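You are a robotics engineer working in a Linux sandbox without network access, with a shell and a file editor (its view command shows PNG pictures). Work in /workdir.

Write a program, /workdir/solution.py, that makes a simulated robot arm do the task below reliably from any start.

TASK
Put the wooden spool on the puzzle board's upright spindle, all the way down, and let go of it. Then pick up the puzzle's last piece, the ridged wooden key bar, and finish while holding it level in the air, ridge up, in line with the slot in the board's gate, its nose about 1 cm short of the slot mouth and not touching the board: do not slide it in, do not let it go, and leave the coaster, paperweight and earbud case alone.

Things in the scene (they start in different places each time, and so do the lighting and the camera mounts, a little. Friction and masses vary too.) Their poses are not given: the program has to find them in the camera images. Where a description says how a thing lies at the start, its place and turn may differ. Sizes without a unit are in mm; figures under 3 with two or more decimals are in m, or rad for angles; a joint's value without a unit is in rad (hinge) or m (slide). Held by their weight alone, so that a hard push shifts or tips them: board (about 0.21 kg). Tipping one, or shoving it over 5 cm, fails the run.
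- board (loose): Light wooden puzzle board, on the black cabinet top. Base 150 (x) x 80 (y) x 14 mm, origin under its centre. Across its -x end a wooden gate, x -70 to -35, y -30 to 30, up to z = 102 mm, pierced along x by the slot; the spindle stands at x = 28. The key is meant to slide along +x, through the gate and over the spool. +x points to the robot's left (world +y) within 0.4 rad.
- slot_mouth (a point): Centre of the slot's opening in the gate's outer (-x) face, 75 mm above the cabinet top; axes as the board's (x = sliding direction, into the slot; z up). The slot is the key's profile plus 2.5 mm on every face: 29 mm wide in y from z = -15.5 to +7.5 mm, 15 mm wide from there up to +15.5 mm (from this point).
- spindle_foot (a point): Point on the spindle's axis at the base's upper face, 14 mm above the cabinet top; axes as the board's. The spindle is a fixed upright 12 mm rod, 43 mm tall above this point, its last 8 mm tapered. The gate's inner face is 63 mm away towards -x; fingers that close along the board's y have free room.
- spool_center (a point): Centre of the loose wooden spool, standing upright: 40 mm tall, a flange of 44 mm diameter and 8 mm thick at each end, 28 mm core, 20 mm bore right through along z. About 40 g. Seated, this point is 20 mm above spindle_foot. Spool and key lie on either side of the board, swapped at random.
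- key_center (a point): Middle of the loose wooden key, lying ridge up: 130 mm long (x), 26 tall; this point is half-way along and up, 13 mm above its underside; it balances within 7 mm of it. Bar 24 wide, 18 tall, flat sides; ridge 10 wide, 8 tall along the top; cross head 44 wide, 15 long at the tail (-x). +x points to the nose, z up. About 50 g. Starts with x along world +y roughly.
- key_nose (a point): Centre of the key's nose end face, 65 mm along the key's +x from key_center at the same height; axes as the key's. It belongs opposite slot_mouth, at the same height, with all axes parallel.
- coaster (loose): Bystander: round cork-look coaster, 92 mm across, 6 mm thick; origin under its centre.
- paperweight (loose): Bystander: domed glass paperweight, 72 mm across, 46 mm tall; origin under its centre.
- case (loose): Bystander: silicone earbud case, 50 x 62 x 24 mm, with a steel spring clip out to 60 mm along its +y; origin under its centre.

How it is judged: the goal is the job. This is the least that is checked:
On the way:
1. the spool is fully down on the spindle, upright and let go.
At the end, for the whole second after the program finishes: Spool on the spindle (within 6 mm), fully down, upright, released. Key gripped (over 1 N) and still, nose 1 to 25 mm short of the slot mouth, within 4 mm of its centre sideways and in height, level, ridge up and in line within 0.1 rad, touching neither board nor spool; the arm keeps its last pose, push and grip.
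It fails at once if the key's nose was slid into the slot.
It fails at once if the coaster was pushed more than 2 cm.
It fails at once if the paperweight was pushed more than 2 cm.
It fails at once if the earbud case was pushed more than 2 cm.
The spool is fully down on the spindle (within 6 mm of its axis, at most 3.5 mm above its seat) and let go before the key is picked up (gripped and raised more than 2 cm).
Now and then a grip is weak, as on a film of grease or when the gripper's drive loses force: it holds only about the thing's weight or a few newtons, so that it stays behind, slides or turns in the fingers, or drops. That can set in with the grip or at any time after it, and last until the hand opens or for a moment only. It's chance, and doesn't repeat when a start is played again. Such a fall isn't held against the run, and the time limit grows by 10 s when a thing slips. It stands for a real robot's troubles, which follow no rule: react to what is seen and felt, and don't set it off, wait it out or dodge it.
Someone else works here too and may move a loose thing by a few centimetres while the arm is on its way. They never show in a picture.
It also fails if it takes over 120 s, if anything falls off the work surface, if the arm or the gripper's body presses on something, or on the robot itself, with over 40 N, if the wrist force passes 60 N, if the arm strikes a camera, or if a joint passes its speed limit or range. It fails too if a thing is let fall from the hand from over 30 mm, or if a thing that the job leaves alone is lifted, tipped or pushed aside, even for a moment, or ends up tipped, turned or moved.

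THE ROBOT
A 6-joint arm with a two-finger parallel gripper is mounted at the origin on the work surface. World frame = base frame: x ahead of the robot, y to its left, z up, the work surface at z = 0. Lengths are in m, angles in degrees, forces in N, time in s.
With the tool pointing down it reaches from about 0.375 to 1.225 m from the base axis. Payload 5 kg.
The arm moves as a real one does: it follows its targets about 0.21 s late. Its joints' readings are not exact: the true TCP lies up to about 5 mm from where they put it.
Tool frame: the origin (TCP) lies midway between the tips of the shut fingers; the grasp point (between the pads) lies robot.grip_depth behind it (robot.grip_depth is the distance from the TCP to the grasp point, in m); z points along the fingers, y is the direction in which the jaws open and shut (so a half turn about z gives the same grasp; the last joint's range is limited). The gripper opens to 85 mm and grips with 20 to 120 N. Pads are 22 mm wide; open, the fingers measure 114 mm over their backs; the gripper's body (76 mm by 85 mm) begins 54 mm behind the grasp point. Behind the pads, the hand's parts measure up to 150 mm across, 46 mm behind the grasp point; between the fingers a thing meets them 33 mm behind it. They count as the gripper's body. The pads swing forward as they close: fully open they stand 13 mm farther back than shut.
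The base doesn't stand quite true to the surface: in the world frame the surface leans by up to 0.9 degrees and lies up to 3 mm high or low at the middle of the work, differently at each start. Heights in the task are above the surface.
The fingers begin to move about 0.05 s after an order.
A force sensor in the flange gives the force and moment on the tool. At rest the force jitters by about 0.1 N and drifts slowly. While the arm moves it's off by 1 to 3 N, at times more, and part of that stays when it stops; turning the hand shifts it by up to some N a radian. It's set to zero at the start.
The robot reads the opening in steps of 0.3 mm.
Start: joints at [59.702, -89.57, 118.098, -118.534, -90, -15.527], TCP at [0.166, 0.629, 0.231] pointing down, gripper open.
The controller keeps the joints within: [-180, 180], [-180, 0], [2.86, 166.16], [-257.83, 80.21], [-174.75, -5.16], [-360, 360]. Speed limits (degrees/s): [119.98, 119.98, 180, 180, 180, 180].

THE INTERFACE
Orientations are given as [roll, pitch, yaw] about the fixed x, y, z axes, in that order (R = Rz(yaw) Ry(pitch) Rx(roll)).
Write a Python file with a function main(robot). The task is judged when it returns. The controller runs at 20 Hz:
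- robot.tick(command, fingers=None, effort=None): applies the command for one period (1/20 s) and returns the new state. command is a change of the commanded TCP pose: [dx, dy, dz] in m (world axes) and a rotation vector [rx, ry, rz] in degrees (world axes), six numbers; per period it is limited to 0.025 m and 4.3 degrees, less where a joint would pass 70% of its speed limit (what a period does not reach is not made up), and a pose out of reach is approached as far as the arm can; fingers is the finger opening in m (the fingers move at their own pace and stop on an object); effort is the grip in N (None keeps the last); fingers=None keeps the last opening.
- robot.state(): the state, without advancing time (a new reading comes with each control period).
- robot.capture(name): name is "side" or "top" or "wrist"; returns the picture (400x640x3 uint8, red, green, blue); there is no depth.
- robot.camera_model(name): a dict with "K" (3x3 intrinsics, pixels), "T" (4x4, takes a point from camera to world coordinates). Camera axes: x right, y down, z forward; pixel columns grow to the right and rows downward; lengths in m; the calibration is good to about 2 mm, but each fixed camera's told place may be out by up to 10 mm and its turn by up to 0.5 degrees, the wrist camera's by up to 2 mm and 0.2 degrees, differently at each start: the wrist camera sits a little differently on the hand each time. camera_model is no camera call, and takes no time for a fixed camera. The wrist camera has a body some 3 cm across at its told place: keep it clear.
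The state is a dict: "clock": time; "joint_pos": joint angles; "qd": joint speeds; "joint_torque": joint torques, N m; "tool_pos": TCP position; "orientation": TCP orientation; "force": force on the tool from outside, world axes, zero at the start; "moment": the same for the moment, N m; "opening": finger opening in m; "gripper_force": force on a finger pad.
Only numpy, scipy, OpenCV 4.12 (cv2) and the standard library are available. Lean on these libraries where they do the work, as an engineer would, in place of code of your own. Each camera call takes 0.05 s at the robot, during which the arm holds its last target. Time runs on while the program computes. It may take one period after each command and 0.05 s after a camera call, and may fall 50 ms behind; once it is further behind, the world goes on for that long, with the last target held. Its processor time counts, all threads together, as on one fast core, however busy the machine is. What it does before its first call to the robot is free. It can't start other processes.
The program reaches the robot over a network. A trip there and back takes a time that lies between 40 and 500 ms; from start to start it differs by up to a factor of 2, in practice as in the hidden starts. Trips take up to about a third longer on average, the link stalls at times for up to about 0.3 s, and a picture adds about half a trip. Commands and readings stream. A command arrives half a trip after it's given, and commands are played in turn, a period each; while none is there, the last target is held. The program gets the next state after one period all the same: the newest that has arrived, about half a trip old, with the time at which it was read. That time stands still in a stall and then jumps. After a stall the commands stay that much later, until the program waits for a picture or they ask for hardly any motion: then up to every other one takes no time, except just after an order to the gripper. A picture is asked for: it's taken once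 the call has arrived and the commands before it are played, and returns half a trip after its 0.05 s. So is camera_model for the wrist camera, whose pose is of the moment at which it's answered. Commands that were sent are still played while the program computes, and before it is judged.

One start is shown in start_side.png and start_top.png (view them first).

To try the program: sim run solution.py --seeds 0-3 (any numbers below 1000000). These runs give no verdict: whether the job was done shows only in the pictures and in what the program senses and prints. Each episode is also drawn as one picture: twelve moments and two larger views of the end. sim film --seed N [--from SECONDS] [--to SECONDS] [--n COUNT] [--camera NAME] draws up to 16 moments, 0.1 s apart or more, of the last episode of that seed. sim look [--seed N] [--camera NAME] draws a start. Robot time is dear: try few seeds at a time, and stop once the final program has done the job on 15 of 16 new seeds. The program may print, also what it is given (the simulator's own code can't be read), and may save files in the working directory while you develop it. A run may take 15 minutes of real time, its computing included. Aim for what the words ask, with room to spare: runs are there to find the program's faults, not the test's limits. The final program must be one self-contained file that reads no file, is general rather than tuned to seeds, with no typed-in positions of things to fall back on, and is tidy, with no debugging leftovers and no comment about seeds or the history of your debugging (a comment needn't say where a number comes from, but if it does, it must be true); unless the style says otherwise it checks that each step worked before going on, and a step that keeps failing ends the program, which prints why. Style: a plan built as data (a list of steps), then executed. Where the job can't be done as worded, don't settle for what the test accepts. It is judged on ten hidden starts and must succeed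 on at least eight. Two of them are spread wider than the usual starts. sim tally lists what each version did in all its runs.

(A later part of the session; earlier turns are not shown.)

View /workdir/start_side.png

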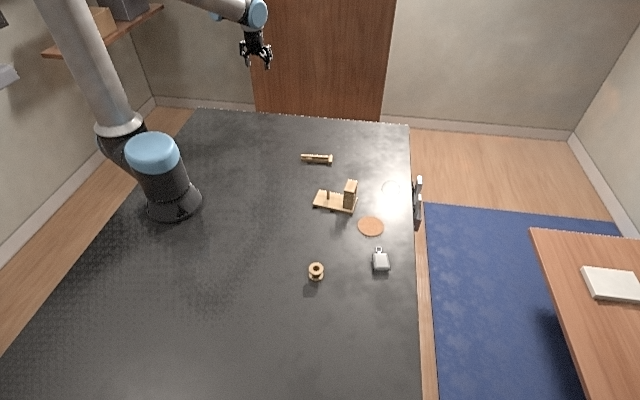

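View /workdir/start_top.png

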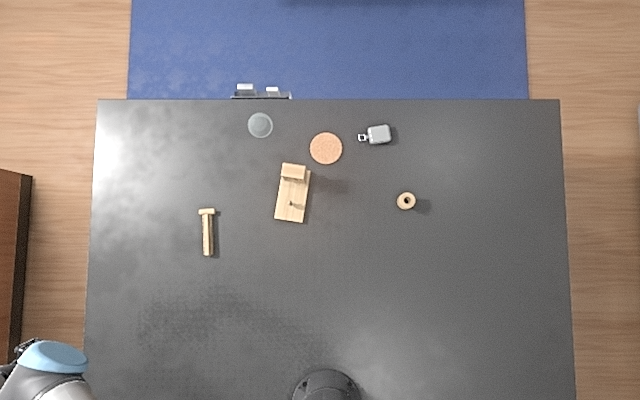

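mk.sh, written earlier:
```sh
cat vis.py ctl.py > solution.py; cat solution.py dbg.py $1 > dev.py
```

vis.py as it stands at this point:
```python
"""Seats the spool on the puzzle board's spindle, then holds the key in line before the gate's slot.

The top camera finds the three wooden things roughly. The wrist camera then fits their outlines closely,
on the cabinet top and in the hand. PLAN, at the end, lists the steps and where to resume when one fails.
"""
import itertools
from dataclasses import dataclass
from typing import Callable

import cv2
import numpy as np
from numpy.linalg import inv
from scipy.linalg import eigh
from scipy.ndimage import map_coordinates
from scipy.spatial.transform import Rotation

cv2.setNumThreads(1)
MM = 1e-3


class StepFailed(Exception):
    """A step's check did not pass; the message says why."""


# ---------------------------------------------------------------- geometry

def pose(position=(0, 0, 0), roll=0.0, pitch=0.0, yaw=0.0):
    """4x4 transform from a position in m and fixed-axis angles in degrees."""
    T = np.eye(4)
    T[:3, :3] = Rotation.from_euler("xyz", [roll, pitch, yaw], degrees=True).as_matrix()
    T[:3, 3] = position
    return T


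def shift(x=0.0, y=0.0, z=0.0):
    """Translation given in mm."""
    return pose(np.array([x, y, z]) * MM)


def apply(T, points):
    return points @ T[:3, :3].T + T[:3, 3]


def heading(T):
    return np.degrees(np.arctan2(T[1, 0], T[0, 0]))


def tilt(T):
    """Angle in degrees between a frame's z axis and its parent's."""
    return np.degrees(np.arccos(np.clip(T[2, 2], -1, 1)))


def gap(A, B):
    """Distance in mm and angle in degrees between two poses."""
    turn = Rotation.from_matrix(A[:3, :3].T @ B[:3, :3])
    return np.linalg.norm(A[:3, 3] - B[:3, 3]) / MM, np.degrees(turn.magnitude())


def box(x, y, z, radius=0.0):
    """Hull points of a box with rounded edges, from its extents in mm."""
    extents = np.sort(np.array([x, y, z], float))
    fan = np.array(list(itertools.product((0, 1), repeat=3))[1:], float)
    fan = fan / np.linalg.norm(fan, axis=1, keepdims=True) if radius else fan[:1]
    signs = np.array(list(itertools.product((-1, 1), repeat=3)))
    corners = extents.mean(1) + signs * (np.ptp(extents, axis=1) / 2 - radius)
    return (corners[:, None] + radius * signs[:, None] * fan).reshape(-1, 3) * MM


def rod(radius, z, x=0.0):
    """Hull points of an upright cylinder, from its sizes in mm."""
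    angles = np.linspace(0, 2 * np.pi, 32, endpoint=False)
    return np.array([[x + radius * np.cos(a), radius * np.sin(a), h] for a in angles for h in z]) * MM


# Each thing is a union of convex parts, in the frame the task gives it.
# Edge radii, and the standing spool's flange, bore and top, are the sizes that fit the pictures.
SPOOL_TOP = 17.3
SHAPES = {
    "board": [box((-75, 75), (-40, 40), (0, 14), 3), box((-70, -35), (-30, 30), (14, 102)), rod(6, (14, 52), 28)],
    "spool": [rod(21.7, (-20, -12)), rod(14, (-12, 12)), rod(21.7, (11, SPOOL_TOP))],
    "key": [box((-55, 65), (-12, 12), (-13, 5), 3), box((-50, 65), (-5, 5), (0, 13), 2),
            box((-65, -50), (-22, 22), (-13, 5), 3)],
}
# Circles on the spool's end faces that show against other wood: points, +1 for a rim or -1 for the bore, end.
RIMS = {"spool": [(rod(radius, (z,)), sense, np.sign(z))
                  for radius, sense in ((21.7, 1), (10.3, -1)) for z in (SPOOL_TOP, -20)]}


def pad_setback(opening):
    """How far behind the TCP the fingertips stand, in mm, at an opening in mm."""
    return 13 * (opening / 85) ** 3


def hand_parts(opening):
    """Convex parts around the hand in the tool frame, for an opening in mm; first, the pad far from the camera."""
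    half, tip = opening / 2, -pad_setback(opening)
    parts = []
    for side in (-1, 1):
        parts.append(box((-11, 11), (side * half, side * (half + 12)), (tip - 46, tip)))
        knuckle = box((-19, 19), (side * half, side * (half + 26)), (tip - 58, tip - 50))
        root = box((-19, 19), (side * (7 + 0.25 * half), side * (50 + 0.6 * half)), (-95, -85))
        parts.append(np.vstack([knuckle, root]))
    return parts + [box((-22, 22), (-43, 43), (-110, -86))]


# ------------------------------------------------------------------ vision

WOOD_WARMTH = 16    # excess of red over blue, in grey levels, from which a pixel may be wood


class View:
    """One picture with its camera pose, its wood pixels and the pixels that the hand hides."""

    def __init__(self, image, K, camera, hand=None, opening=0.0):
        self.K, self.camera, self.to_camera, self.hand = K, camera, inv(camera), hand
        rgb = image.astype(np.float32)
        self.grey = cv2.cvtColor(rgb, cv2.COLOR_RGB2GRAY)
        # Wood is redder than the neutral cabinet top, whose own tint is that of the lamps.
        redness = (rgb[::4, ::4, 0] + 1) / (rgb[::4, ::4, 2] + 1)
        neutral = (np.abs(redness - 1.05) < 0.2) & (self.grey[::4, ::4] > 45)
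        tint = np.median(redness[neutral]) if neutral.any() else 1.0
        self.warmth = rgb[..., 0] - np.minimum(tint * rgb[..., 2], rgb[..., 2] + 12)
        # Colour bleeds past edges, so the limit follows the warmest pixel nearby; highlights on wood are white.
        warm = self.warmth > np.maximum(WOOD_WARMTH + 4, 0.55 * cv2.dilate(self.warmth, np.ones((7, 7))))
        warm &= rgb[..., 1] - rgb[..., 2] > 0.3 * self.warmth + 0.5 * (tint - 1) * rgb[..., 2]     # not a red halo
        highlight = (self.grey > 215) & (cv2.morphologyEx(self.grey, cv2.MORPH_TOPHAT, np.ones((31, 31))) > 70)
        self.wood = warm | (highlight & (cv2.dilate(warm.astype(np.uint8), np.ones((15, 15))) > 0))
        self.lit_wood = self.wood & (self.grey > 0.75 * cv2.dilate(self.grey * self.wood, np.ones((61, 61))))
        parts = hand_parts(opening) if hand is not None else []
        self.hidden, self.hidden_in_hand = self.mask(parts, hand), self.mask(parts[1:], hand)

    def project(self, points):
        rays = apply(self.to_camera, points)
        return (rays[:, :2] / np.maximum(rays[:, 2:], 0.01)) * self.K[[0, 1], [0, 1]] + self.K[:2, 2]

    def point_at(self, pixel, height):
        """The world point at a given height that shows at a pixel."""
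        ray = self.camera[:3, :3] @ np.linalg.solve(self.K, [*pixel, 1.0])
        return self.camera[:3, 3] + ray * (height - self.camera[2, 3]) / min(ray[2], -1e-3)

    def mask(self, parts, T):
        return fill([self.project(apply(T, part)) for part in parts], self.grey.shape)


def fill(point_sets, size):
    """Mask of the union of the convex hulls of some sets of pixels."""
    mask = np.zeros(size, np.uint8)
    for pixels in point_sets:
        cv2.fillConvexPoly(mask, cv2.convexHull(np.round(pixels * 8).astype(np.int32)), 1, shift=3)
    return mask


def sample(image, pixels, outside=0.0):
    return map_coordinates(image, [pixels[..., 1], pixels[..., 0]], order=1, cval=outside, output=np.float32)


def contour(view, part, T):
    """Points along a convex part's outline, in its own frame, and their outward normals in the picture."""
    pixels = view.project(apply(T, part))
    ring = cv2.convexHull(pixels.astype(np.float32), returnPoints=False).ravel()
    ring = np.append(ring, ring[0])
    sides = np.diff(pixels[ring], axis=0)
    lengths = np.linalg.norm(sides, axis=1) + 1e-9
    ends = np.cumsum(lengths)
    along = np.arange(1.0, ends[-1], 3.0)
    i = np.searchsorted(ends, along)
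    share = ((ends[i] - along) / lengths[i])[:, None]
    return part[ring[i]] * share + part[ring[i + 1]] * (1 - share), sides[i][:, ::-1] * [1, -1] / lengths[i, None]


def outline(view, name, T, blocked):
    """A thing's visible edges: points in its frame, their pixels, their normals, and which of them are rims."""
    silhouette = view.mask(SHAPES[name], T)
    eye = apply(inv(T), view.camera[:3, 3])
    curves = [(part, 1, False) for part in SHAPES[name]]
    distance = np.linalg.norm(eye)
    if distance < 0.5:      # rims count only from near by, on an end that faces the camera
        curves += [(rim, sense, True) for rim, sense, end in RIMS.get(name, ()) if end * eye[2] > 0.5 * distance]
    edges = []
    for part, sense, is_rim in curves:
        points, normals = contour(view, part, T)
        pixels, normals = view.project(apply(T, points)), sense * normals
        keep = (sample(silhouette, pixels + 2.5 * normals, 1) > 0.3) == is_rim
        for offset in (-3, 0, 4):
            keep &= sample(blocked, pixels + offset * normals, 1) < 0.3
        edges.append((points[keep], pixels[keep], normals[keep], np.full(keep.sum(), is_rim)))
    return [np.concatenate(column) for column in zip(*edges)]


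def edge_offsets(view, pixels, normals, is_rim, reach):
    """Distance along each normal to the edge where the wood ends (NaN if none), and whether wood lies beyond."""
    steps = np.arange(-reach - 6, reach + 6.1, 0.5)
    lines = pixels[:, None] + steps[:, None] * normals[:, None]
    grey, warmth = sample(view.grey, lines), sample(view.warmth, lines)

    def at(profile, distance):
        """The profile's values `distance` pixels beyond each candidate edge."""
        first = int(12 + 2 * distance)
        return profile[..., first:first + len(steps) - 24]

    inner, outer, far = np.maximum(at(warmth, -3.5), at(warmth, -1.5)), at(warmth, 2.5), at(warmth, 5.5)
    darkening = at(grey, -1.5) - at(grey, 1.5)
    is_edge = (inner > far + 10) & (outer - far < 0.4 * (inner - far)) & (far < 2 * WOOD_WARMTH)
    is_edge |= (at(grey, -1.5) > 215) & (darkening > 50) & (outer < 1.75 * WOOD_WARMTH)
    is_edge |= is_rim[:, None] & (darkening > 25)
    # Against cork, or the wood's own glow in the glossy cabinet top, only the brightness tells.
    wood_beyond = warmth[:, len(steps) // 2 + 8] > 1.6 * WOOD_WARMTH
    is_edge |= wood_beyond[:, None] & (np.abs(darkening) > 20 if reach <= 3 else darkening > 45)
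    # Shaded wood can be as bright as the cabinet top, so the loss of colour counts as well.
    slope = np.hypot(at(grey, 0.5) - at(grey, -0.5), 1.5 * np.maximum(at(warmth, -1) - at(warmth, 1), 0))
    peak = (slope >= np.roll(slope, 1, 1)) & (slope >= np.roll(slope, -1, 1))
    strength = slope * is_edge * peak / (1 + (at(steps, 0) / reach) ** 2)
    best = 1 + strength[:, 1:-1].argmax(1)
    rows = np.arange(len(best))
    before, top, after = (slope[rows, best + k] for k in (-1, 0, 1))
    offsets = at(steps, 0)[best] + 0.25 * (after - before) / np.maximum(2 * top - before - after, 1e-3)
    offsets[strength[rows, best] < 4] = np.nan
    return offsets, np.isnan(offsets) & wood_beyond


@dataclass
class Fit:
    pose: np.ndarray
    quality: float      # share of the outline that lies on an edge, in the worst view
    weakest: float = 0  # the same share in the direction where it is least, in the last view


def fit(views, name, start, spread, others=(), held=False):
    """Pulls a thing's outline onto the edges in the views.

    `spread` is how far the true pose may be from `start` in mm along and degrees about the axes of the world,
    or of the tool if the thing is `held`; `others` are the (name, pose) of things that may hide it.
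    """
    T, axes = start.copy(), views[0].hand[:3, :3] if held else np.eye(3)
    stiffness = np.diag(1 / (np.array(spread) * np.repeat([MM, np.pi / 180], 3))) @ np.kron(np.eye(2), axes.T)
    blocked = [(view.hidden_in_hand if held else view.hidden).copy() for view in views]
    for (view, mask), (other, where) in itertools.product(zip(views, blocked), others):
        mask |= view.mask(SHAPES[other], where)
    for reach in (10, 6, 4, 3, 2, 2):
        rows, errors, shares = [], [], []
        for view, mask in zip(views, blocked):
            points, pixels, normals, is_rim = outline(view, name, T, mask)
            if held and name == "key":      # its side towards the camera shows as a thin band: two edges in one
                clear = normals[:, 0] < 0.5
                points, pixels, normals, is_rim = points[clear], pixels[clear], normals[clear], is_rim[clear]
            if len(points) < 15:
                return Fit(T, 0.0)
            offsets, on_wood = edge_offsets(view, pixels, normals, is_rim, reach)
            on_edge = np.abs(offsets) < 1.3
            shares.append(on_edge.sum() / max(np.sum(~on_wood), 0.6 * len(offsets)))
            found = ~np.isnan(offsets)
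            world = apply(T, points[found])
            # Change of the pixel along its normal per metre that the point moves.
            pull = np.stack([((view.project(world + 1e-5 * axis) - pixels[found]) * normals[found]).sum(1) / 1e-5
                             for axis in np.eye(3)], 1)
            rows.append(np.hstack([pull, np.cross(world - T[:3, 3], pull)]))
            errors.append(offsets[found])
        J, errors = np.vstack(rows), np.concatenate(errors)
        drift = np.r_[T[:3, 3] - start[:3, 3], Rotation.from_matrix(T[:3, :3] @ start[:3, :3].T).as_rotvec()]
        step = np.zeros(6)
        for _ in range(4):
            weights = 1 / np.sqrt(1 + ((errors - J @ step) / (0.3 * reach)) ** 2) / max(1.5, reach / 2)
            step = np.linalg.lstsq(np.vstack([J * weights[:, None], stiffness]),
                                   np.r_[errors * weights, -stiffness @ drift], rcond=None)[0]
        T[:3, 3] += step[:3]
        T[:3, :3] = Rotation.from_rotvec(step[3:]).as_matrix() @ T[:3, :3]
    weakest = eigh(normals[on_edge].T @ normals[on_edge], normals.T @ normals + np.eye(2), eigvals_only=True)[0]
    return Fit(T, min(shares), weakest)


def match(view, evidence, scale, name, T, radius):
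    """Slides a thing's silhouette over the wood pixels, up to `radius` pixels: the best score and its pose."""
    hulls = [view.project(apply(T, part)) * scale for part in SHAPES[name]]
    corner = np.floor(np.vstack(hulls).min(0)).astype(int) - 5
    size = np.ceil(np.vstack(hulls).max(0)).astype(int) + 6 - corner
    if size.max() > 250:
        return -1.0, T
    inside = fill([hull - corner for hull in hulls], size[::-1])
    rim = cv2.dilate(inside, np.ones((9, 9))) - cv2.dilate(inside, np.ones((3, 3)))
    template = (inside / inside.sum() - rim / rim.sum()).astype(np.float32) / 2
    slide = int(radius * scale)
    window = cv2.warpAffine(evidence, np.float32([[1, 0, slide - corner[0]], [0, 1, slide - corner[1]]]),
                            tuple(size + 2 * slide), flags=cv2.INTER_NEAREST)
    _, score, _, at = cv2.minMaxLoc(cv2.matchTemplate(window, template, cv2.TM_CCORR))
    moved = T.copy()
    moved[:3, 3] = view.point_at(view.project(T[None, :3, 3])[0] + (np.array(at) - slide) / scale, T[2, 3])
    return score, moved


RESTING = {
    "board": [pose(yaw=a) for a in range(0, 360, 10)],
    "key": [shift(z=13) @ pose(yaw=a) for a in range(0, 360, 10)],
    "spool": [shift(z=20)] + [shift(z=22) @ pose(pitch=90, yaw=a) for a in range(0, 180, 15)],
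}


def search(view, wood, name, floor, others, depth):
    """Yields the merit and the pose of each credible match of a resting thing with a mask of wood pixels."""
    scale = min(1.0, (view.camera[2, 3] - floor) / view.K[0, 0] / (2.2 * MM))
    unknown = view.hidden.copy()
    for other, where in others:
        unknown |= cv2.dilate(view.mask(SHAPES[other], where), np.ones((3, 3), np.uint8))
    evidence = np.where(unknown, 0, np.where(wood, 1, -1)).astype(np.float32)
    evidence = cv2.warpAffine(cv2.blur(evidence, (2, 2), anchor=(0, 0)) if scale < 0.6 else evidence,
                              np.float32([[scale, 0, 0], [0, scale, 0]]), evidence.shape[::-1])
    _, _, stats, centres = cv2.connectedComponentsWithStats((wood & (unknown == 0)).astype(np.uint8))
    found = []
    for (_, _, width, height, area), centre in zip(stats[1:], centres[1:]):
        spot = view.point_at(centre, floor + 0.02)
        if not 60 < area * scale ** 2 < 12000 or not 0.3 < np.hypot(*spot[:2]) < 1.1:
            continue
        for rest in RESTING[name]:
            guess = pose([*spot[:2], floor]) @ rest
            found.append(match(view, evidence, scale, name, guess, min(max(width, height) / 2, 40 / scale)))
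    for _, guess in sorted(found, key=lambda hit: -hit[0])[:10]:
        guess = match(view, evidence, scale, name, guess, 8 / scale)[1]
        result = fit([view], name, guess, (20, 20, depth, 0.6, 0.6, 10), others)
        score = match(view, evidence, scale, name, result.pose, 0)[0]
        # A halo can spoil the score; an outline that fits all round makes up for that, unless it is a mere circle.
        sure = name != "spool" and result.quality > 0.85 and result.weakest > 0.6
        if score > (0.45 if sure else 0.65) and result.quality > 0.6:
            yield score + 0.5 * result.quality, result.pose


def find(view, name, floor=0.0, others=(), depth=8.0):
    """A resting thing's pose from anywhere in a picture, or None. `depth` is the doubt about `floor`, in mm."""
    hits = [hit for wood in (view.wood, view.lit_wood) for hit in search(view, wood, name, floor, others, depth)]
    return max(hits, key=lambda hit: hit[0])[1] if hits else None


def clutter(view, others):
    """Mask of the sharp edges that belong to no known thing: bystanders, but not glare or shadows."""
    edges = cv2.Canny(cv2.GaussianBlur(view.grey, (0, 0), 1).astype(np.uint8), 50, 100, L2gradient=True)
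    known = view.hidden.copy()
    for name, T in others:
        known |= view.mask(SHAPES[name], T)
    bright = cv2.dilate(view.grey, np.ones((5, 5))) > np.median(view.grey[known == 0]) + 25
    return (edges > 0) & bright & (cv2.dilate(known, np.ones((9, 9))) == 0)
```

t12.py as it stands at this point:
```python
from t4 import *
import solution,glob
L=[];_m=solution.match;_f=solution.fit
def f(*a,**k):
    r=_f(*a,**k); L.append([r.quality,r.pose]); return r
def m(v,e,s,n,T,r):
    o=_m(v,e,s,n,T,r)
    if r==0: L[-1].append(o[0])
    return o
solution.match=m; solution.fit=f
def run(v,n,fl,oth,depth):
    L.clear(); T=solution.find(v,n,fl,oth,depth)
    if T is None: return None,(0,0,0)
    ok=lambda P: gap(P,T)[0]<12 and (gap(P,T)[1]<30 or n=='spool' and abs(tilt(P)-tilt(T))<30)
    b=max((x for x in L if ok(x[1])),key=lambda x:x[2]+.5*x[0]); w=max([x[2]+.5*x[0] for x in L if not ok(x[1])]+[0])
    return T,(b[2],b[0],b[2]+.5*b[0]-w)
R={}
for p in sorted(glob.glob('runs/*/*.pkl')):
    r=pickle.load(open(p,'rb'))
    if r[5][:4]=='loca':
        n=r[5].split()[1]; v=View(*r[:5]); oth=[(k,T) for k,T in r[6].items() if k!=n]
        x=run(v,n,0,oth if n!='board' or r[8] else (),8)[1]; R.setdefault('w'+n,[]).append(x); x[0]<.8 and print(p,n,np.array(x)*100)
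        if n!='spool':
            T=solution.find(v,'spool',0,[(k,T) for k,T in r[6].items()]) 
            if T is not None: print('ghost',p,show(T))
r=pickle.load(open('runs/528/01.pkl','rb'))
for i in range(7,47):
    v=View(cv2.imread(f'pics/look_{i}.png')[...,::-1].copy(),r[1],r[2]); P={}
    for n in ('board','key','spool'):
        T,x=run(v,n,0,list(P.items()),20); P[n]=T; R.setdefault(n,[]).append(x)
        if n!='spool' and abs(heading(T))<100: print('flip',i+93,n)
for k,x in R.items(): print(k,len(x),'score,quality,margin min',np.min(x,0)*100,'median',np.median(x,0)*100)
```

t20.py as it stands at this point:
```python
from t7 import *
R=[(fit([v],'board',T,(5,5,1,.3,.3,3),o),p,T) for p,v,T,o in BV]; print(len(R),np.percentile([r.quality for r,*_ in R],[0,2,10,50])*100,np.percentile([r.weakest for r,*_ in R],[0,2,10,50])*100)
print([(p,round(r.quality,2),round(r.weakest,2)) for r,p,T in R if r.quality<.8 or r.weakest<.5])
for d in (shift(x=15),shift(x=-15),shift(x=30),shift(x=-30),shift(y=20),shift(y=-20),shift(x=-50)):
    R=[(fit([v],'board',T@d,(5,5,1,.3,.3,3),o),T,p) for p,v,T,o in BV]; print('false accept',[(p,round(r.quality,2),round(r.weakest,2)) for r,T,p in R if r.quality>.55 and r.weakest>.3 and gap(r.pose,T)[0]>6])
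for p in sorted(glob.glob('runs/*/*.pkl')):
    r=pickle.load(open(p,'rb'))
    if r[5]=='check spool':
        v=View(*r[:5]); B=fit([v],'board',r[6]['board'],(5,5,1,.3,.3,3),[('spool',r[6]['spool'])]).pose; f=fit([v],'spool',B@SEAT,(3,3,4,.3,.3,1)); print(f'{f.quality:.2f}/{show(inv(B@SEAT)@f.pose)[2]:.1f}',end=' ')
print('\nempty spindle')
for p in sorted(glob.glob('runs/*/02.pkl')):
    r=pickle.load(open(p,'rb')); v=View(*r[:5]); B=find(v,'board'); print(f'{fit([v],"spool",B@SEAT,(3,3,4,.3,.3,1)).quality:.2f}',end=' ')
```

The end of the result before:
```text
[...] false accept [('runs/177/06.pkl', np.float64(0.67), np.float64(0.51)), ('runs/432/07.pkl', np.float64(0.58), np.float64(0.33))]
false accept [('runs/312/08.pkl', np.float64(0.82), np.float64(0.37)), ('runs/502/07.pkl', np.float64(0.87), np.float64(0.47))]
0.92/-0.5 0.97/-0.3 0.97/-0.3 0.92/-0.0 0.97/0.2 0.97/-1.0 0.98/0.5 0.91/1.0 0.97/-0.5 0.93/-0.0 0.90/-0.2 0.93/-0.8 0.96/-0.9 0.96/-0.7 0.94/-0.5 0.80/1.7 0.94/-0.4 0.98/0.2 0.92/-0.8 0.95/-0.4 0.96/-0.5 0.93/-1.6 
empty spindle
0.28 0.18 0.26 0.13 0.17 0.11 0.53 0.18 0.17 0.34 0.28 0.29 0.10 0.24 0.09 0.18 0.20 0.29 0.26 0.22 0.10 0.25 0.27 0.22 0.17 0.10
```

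```bash
cd /workdir; python3 - <<'E'
def rep(a,b):
    global s
    assert a in s,a
    s=s.replace(a,b)
s=open('vis.py').read()
rep("is_rim, reach):","is_rim, reach, held=False):"); rep("is_rim, reach)\n","is_rim, reach, held)\n")
rep("""    # Against cork, or the wood's own glow in the glossy cabinet top, only the brightness tells.
    wood_beyond = warmth[:, len(steps) // 2 + 8] > 1.6 * WOOD_WARMTH
    is_edge |= wood_beyond[:, None] & (np.abs(darkening) > 20 if reach <= 3 else darkening > 45)
""","""    # Against the wood's own glow in the glossy cabinet top, or the cork under a held thing, only brightness tells.
    wood_beyond = warmth[:, len(steps) // 2 + 8] > 1.6 * WOOD_WARMTH
    is_edge |= (far > 1.6 * WOOD_WARMTH) & (at(sample(view.lit_wood, lines), 4) < 0.5) & (darkening > 45)
    if held and reach <= 3:
        is_edge |= wood_beyond[:, None] & (np.abs(darkening) > 20)
""")
rep("yield score + 0.5 * result.quality,","yield score + result.quality + 0.5 * result.weakest,")
open('vis.py','w').write(s)
s=open('t12.py').read()
s=s.replace("L.append([r.quality,r.pose])","L.append([2*r.quality+r.weakest,r.pose])")
open('t12.py','w').write(s)
s=open('t20.py').read()
s=s.replace("r.quality>.55 and","p[5:8]!='434' and r.quality>.65 and")
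open('t20.py','w').write(s)
E
sh mk.sh; (python3 t12.py > d/o1 &  python3 t18.py > d/o2 2>&1 & python3 t20.py > d/o3; wait); cat d/o1 d/o2 d/o3 | sed 's/np.float64//g'
```

```text
runs/290/03.pkl spool [ 79.5 290.5 106.6]
runs/335/15.pkl key [ 72.9 273.6  60. ]
runs/508/03.pkl spool [ 76.3 275.3  81.5]
runs/508/11.pkl key [ 61.5 277.1  47.5]
runs/508/22.pkl key [ 66.5 263.6  45.4]
runs/508/33.pkl key [ 67.8 274.7  51.4]
runs/632/06.pkl spool [ 77.8 273.5  93.4]
runs/632/10.pkl spool [ 78.8 289.2 112.3]
flip 103 board
flip 112 board
flip 114 board
flip 138 board
wboard 26 score,quality,margin min [ 85.2 281.6  41.7] median [ 94.5 296.5  73.8]
wspool 35 score,quality,margin min [ 76.3 260.1  53.1] median [ 85.8 279.3  93.4]
wkey 37 score,quality,margin min [ 61.5 263.6  45.4] median [ 91.8 296.9  66.7]
board 40 score,quality,margin min [ 93.1 271.8   0.1] median [ 95.4 294.6  27.7]
key 40 score,quality,margin min [ 83.  234.2  16.3] median [ 87.9 287.1  31. ]
spool 40 score,quality,margin min [ 75.9 207.    5.3] median [ 89.8 256.6  31.2]
runs/432/14.pkl bring key [ 3.  -0.2  2.4  1.8 80.5] [ 4.   0.2  8.8 -0.3  0.1 -0.1]
runs/982/11.pkl lift key [-1.5  0.8  4.1 -0.7 56.9] [ 3.5 -0.5  8.9  0.  -0.3 -3.8]
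runs/982/12.pkl bring key [-2.6  1.5  5.2 -1.  64.5] [ 3.5 -0.5  8.9  0.  -0.3 -3.8]
runs/982/13.pkl align key [-3.   1.8  5.4 -1.1 63.2] [ 3.5 -0.5  8.9  0.  -0.3 -3.8]
runs/982/14.pkl align key [-1.8  0.9  4.6 -0.9 67.6] [ 3.5 -0.5  8.9  0.  -0.3 -3.8]
runs/982/15.pkl align key [-2.3  1.3  4.7 -1.  66.2] [ 3.5 -0.5  8.9  0.  -0.3 -3.8]
runs/432/14.pkl bring key [ 3.  -0.1  2.4  1.8 80.5] [ 4.   0.2  8.8 -0.3  0.1 -0.1]
runs/432/16.pkl align key [ 0.9 -0.9  2.8 -0.3 81.9] [ 4.   0.2  8.8 -0.3  0.1 -0.1]
runs/982/11.pkl lift key [-0.1  0.1  1.8 -0.2 52.6] [ 3.5 -2.   9.2  0.1 -0.3 -2.9]
runs/982/12.pkl bring key [-0.6  0.3 -0.5 -0.2 58.1] [ 3.5 -2.   9.2  0.1 -0.3 -2.9]
runs/982/13.pkl align key [-0.2  0.  -0.1 -0.1 57.7] [ 3.5 -2.   9.2  0.1 -0.3 -2.9]
runs/982/14.pkl align key [-0.4  0.1 -0.3 -0.2 59.7] [ 3.5 -2.   9.2  0.1 -0.3 -2.9]
runs/982/15.pkl align key [-0.2 -0.  -0.4 -0.1 57.5] [ 3.5 -2.   9.2  0.1 -0.3 -2.9]
runs/432/14.pkl bring key [ 3.2 -0.1  2.4  1.9 81.6] [ 4.   0.2  8.8 -0.3  0.1 -0.1]
runs/982/11.pkl lift key [ 0.  -0.   1.8 -0.1 59.2] [ 3.5 -2.1  9.2  0.1 -0.3 -3. ]
runs/982/12.pkl bring key [-0.5  0.2 -0.7 -0.1 56.2] [ 3.5 -2.1  9.2  0.1 -0.3 -3. ]
runs/982/13.pkl align key [-0.2  0.  -0.3 -0.1 58.9] [ 3.5 -2.1  9.2  0.1 -0.3 -3. ]
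runs/982/14.pkl align key [-0.3  0.1 -0.1 -0.2 58.9] [ 3.5 -2.1  9.2  0.1 -0.3 -3. ]
runs/982/15.pkl align key [-0.3  0.1 -0.5 -0.1 58.1] [ 3.5 -2.1  9.2  0.1 -0.3 -3. ]
390 mean [ 0.2 -0.2  0.3 -0.  94.7] std [0.6 0.3 1.  0.4 8.5] max [  3.2   1.8   5.4   1.9 100. ] minq 52.63157894736842
0 0 flagged 0.05 nose err of rest 0.2 0.6
1.5 0 flagged 0.48 nose err of rest 1.1 1.2
2.5 0 flagged 1.0 nose err of rest nan nan
0 1.5 flagged 0.36 nose err of rest 1.5 2.0
0 -1.5 flagged 0.07 nose err of rest 1.4 1.9
0 2.5 flagged 0.98 nose err of rest 2.4 2.4
0 -2.5 flagged 0.73 nose err of rest 2.4 2.6
2 -2 flagged 0.16 nose err of rest 3.5 4.3
3 -3 flagged 0.98 nose err of rest 5.7 5.7
6 15 flagged 1.0 nose err of rest nan nan
10 -25 flagged 1.0 nose err of rest nan nan
149 [ 0.9 56.3 92.8 98.9] [-0.   2.9 63.6 95.3]
[('runs/432/14.pkl', (0.7), (0.61)), ('runs/434/11.pkl', (0.12), (0.02)), ('runs/434/12.pkl', (0.58), (0.03)), ('runs/434/20.pkl', (0.01), (0.0)), ('runs/434/21.pkl', (0.01), (-0.0)), ('runs/508/16.pkl', (0.98), (0.34)), ('runs/508/18.pkl', (0.98), (0.4)), ('runs/508/20.pkl', (0.97), (0.38)), ('runs/508/27.pkl', (0.98), (0.36)), ('runs/508/29.pkl', (0.97), (0.4)), ('runs/508/31.pkl', (0.99), (0.41)), ('runs/508/37.pkl', (0.76), (0.64)), ('runs/508/38.pkl', (0.96), (0.35))]
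false accept [('runs/312/17.pkl', (0.99), (0.6)), ('runs/335/23.pkl', (1.0), (0.34)), ('runs/632/19.pkl', (0.71), (0.36)), ('runs/632/26.pkl', (0.69), (0.32)), ('runs/632/27.pkl', (0.98), (0.51)), ('runs/837/14.pkl', (1.0), (0.66))]
false accept []
false accept [('runs/837/12.pkl', (0.98), (0.51))]
false accept []
false accept []
false accept []
false accept []
0.96/-1.0 0.98/-0.9 0.99/-0.5 0.92/-0.1 1.00/0.0 0.97/-0.7 0.99/-0.1 0.90/0.0 0.98/-0.8 0.96/-0.2 0.90/-0.9 0.98/-2.5 0.98/-0.8 0.98/-0.7 0.86/-0.3 0.81/0.7 0.96/-0.6 0.97/-0.3 0.98/-0.8 0.80/0.0 0.83/-0.0 0.99/-3.9 
empty spindle
0.11 0.03 0.05 0.09 0.08 0.05 0.13 0.07 0.07 0.10 0.18 0.06 0.05 0.11 0.02 0.08 0.06 0.19 0.15 0.09 0.05 0.14 0.13 0.09 0.07 0.16
```

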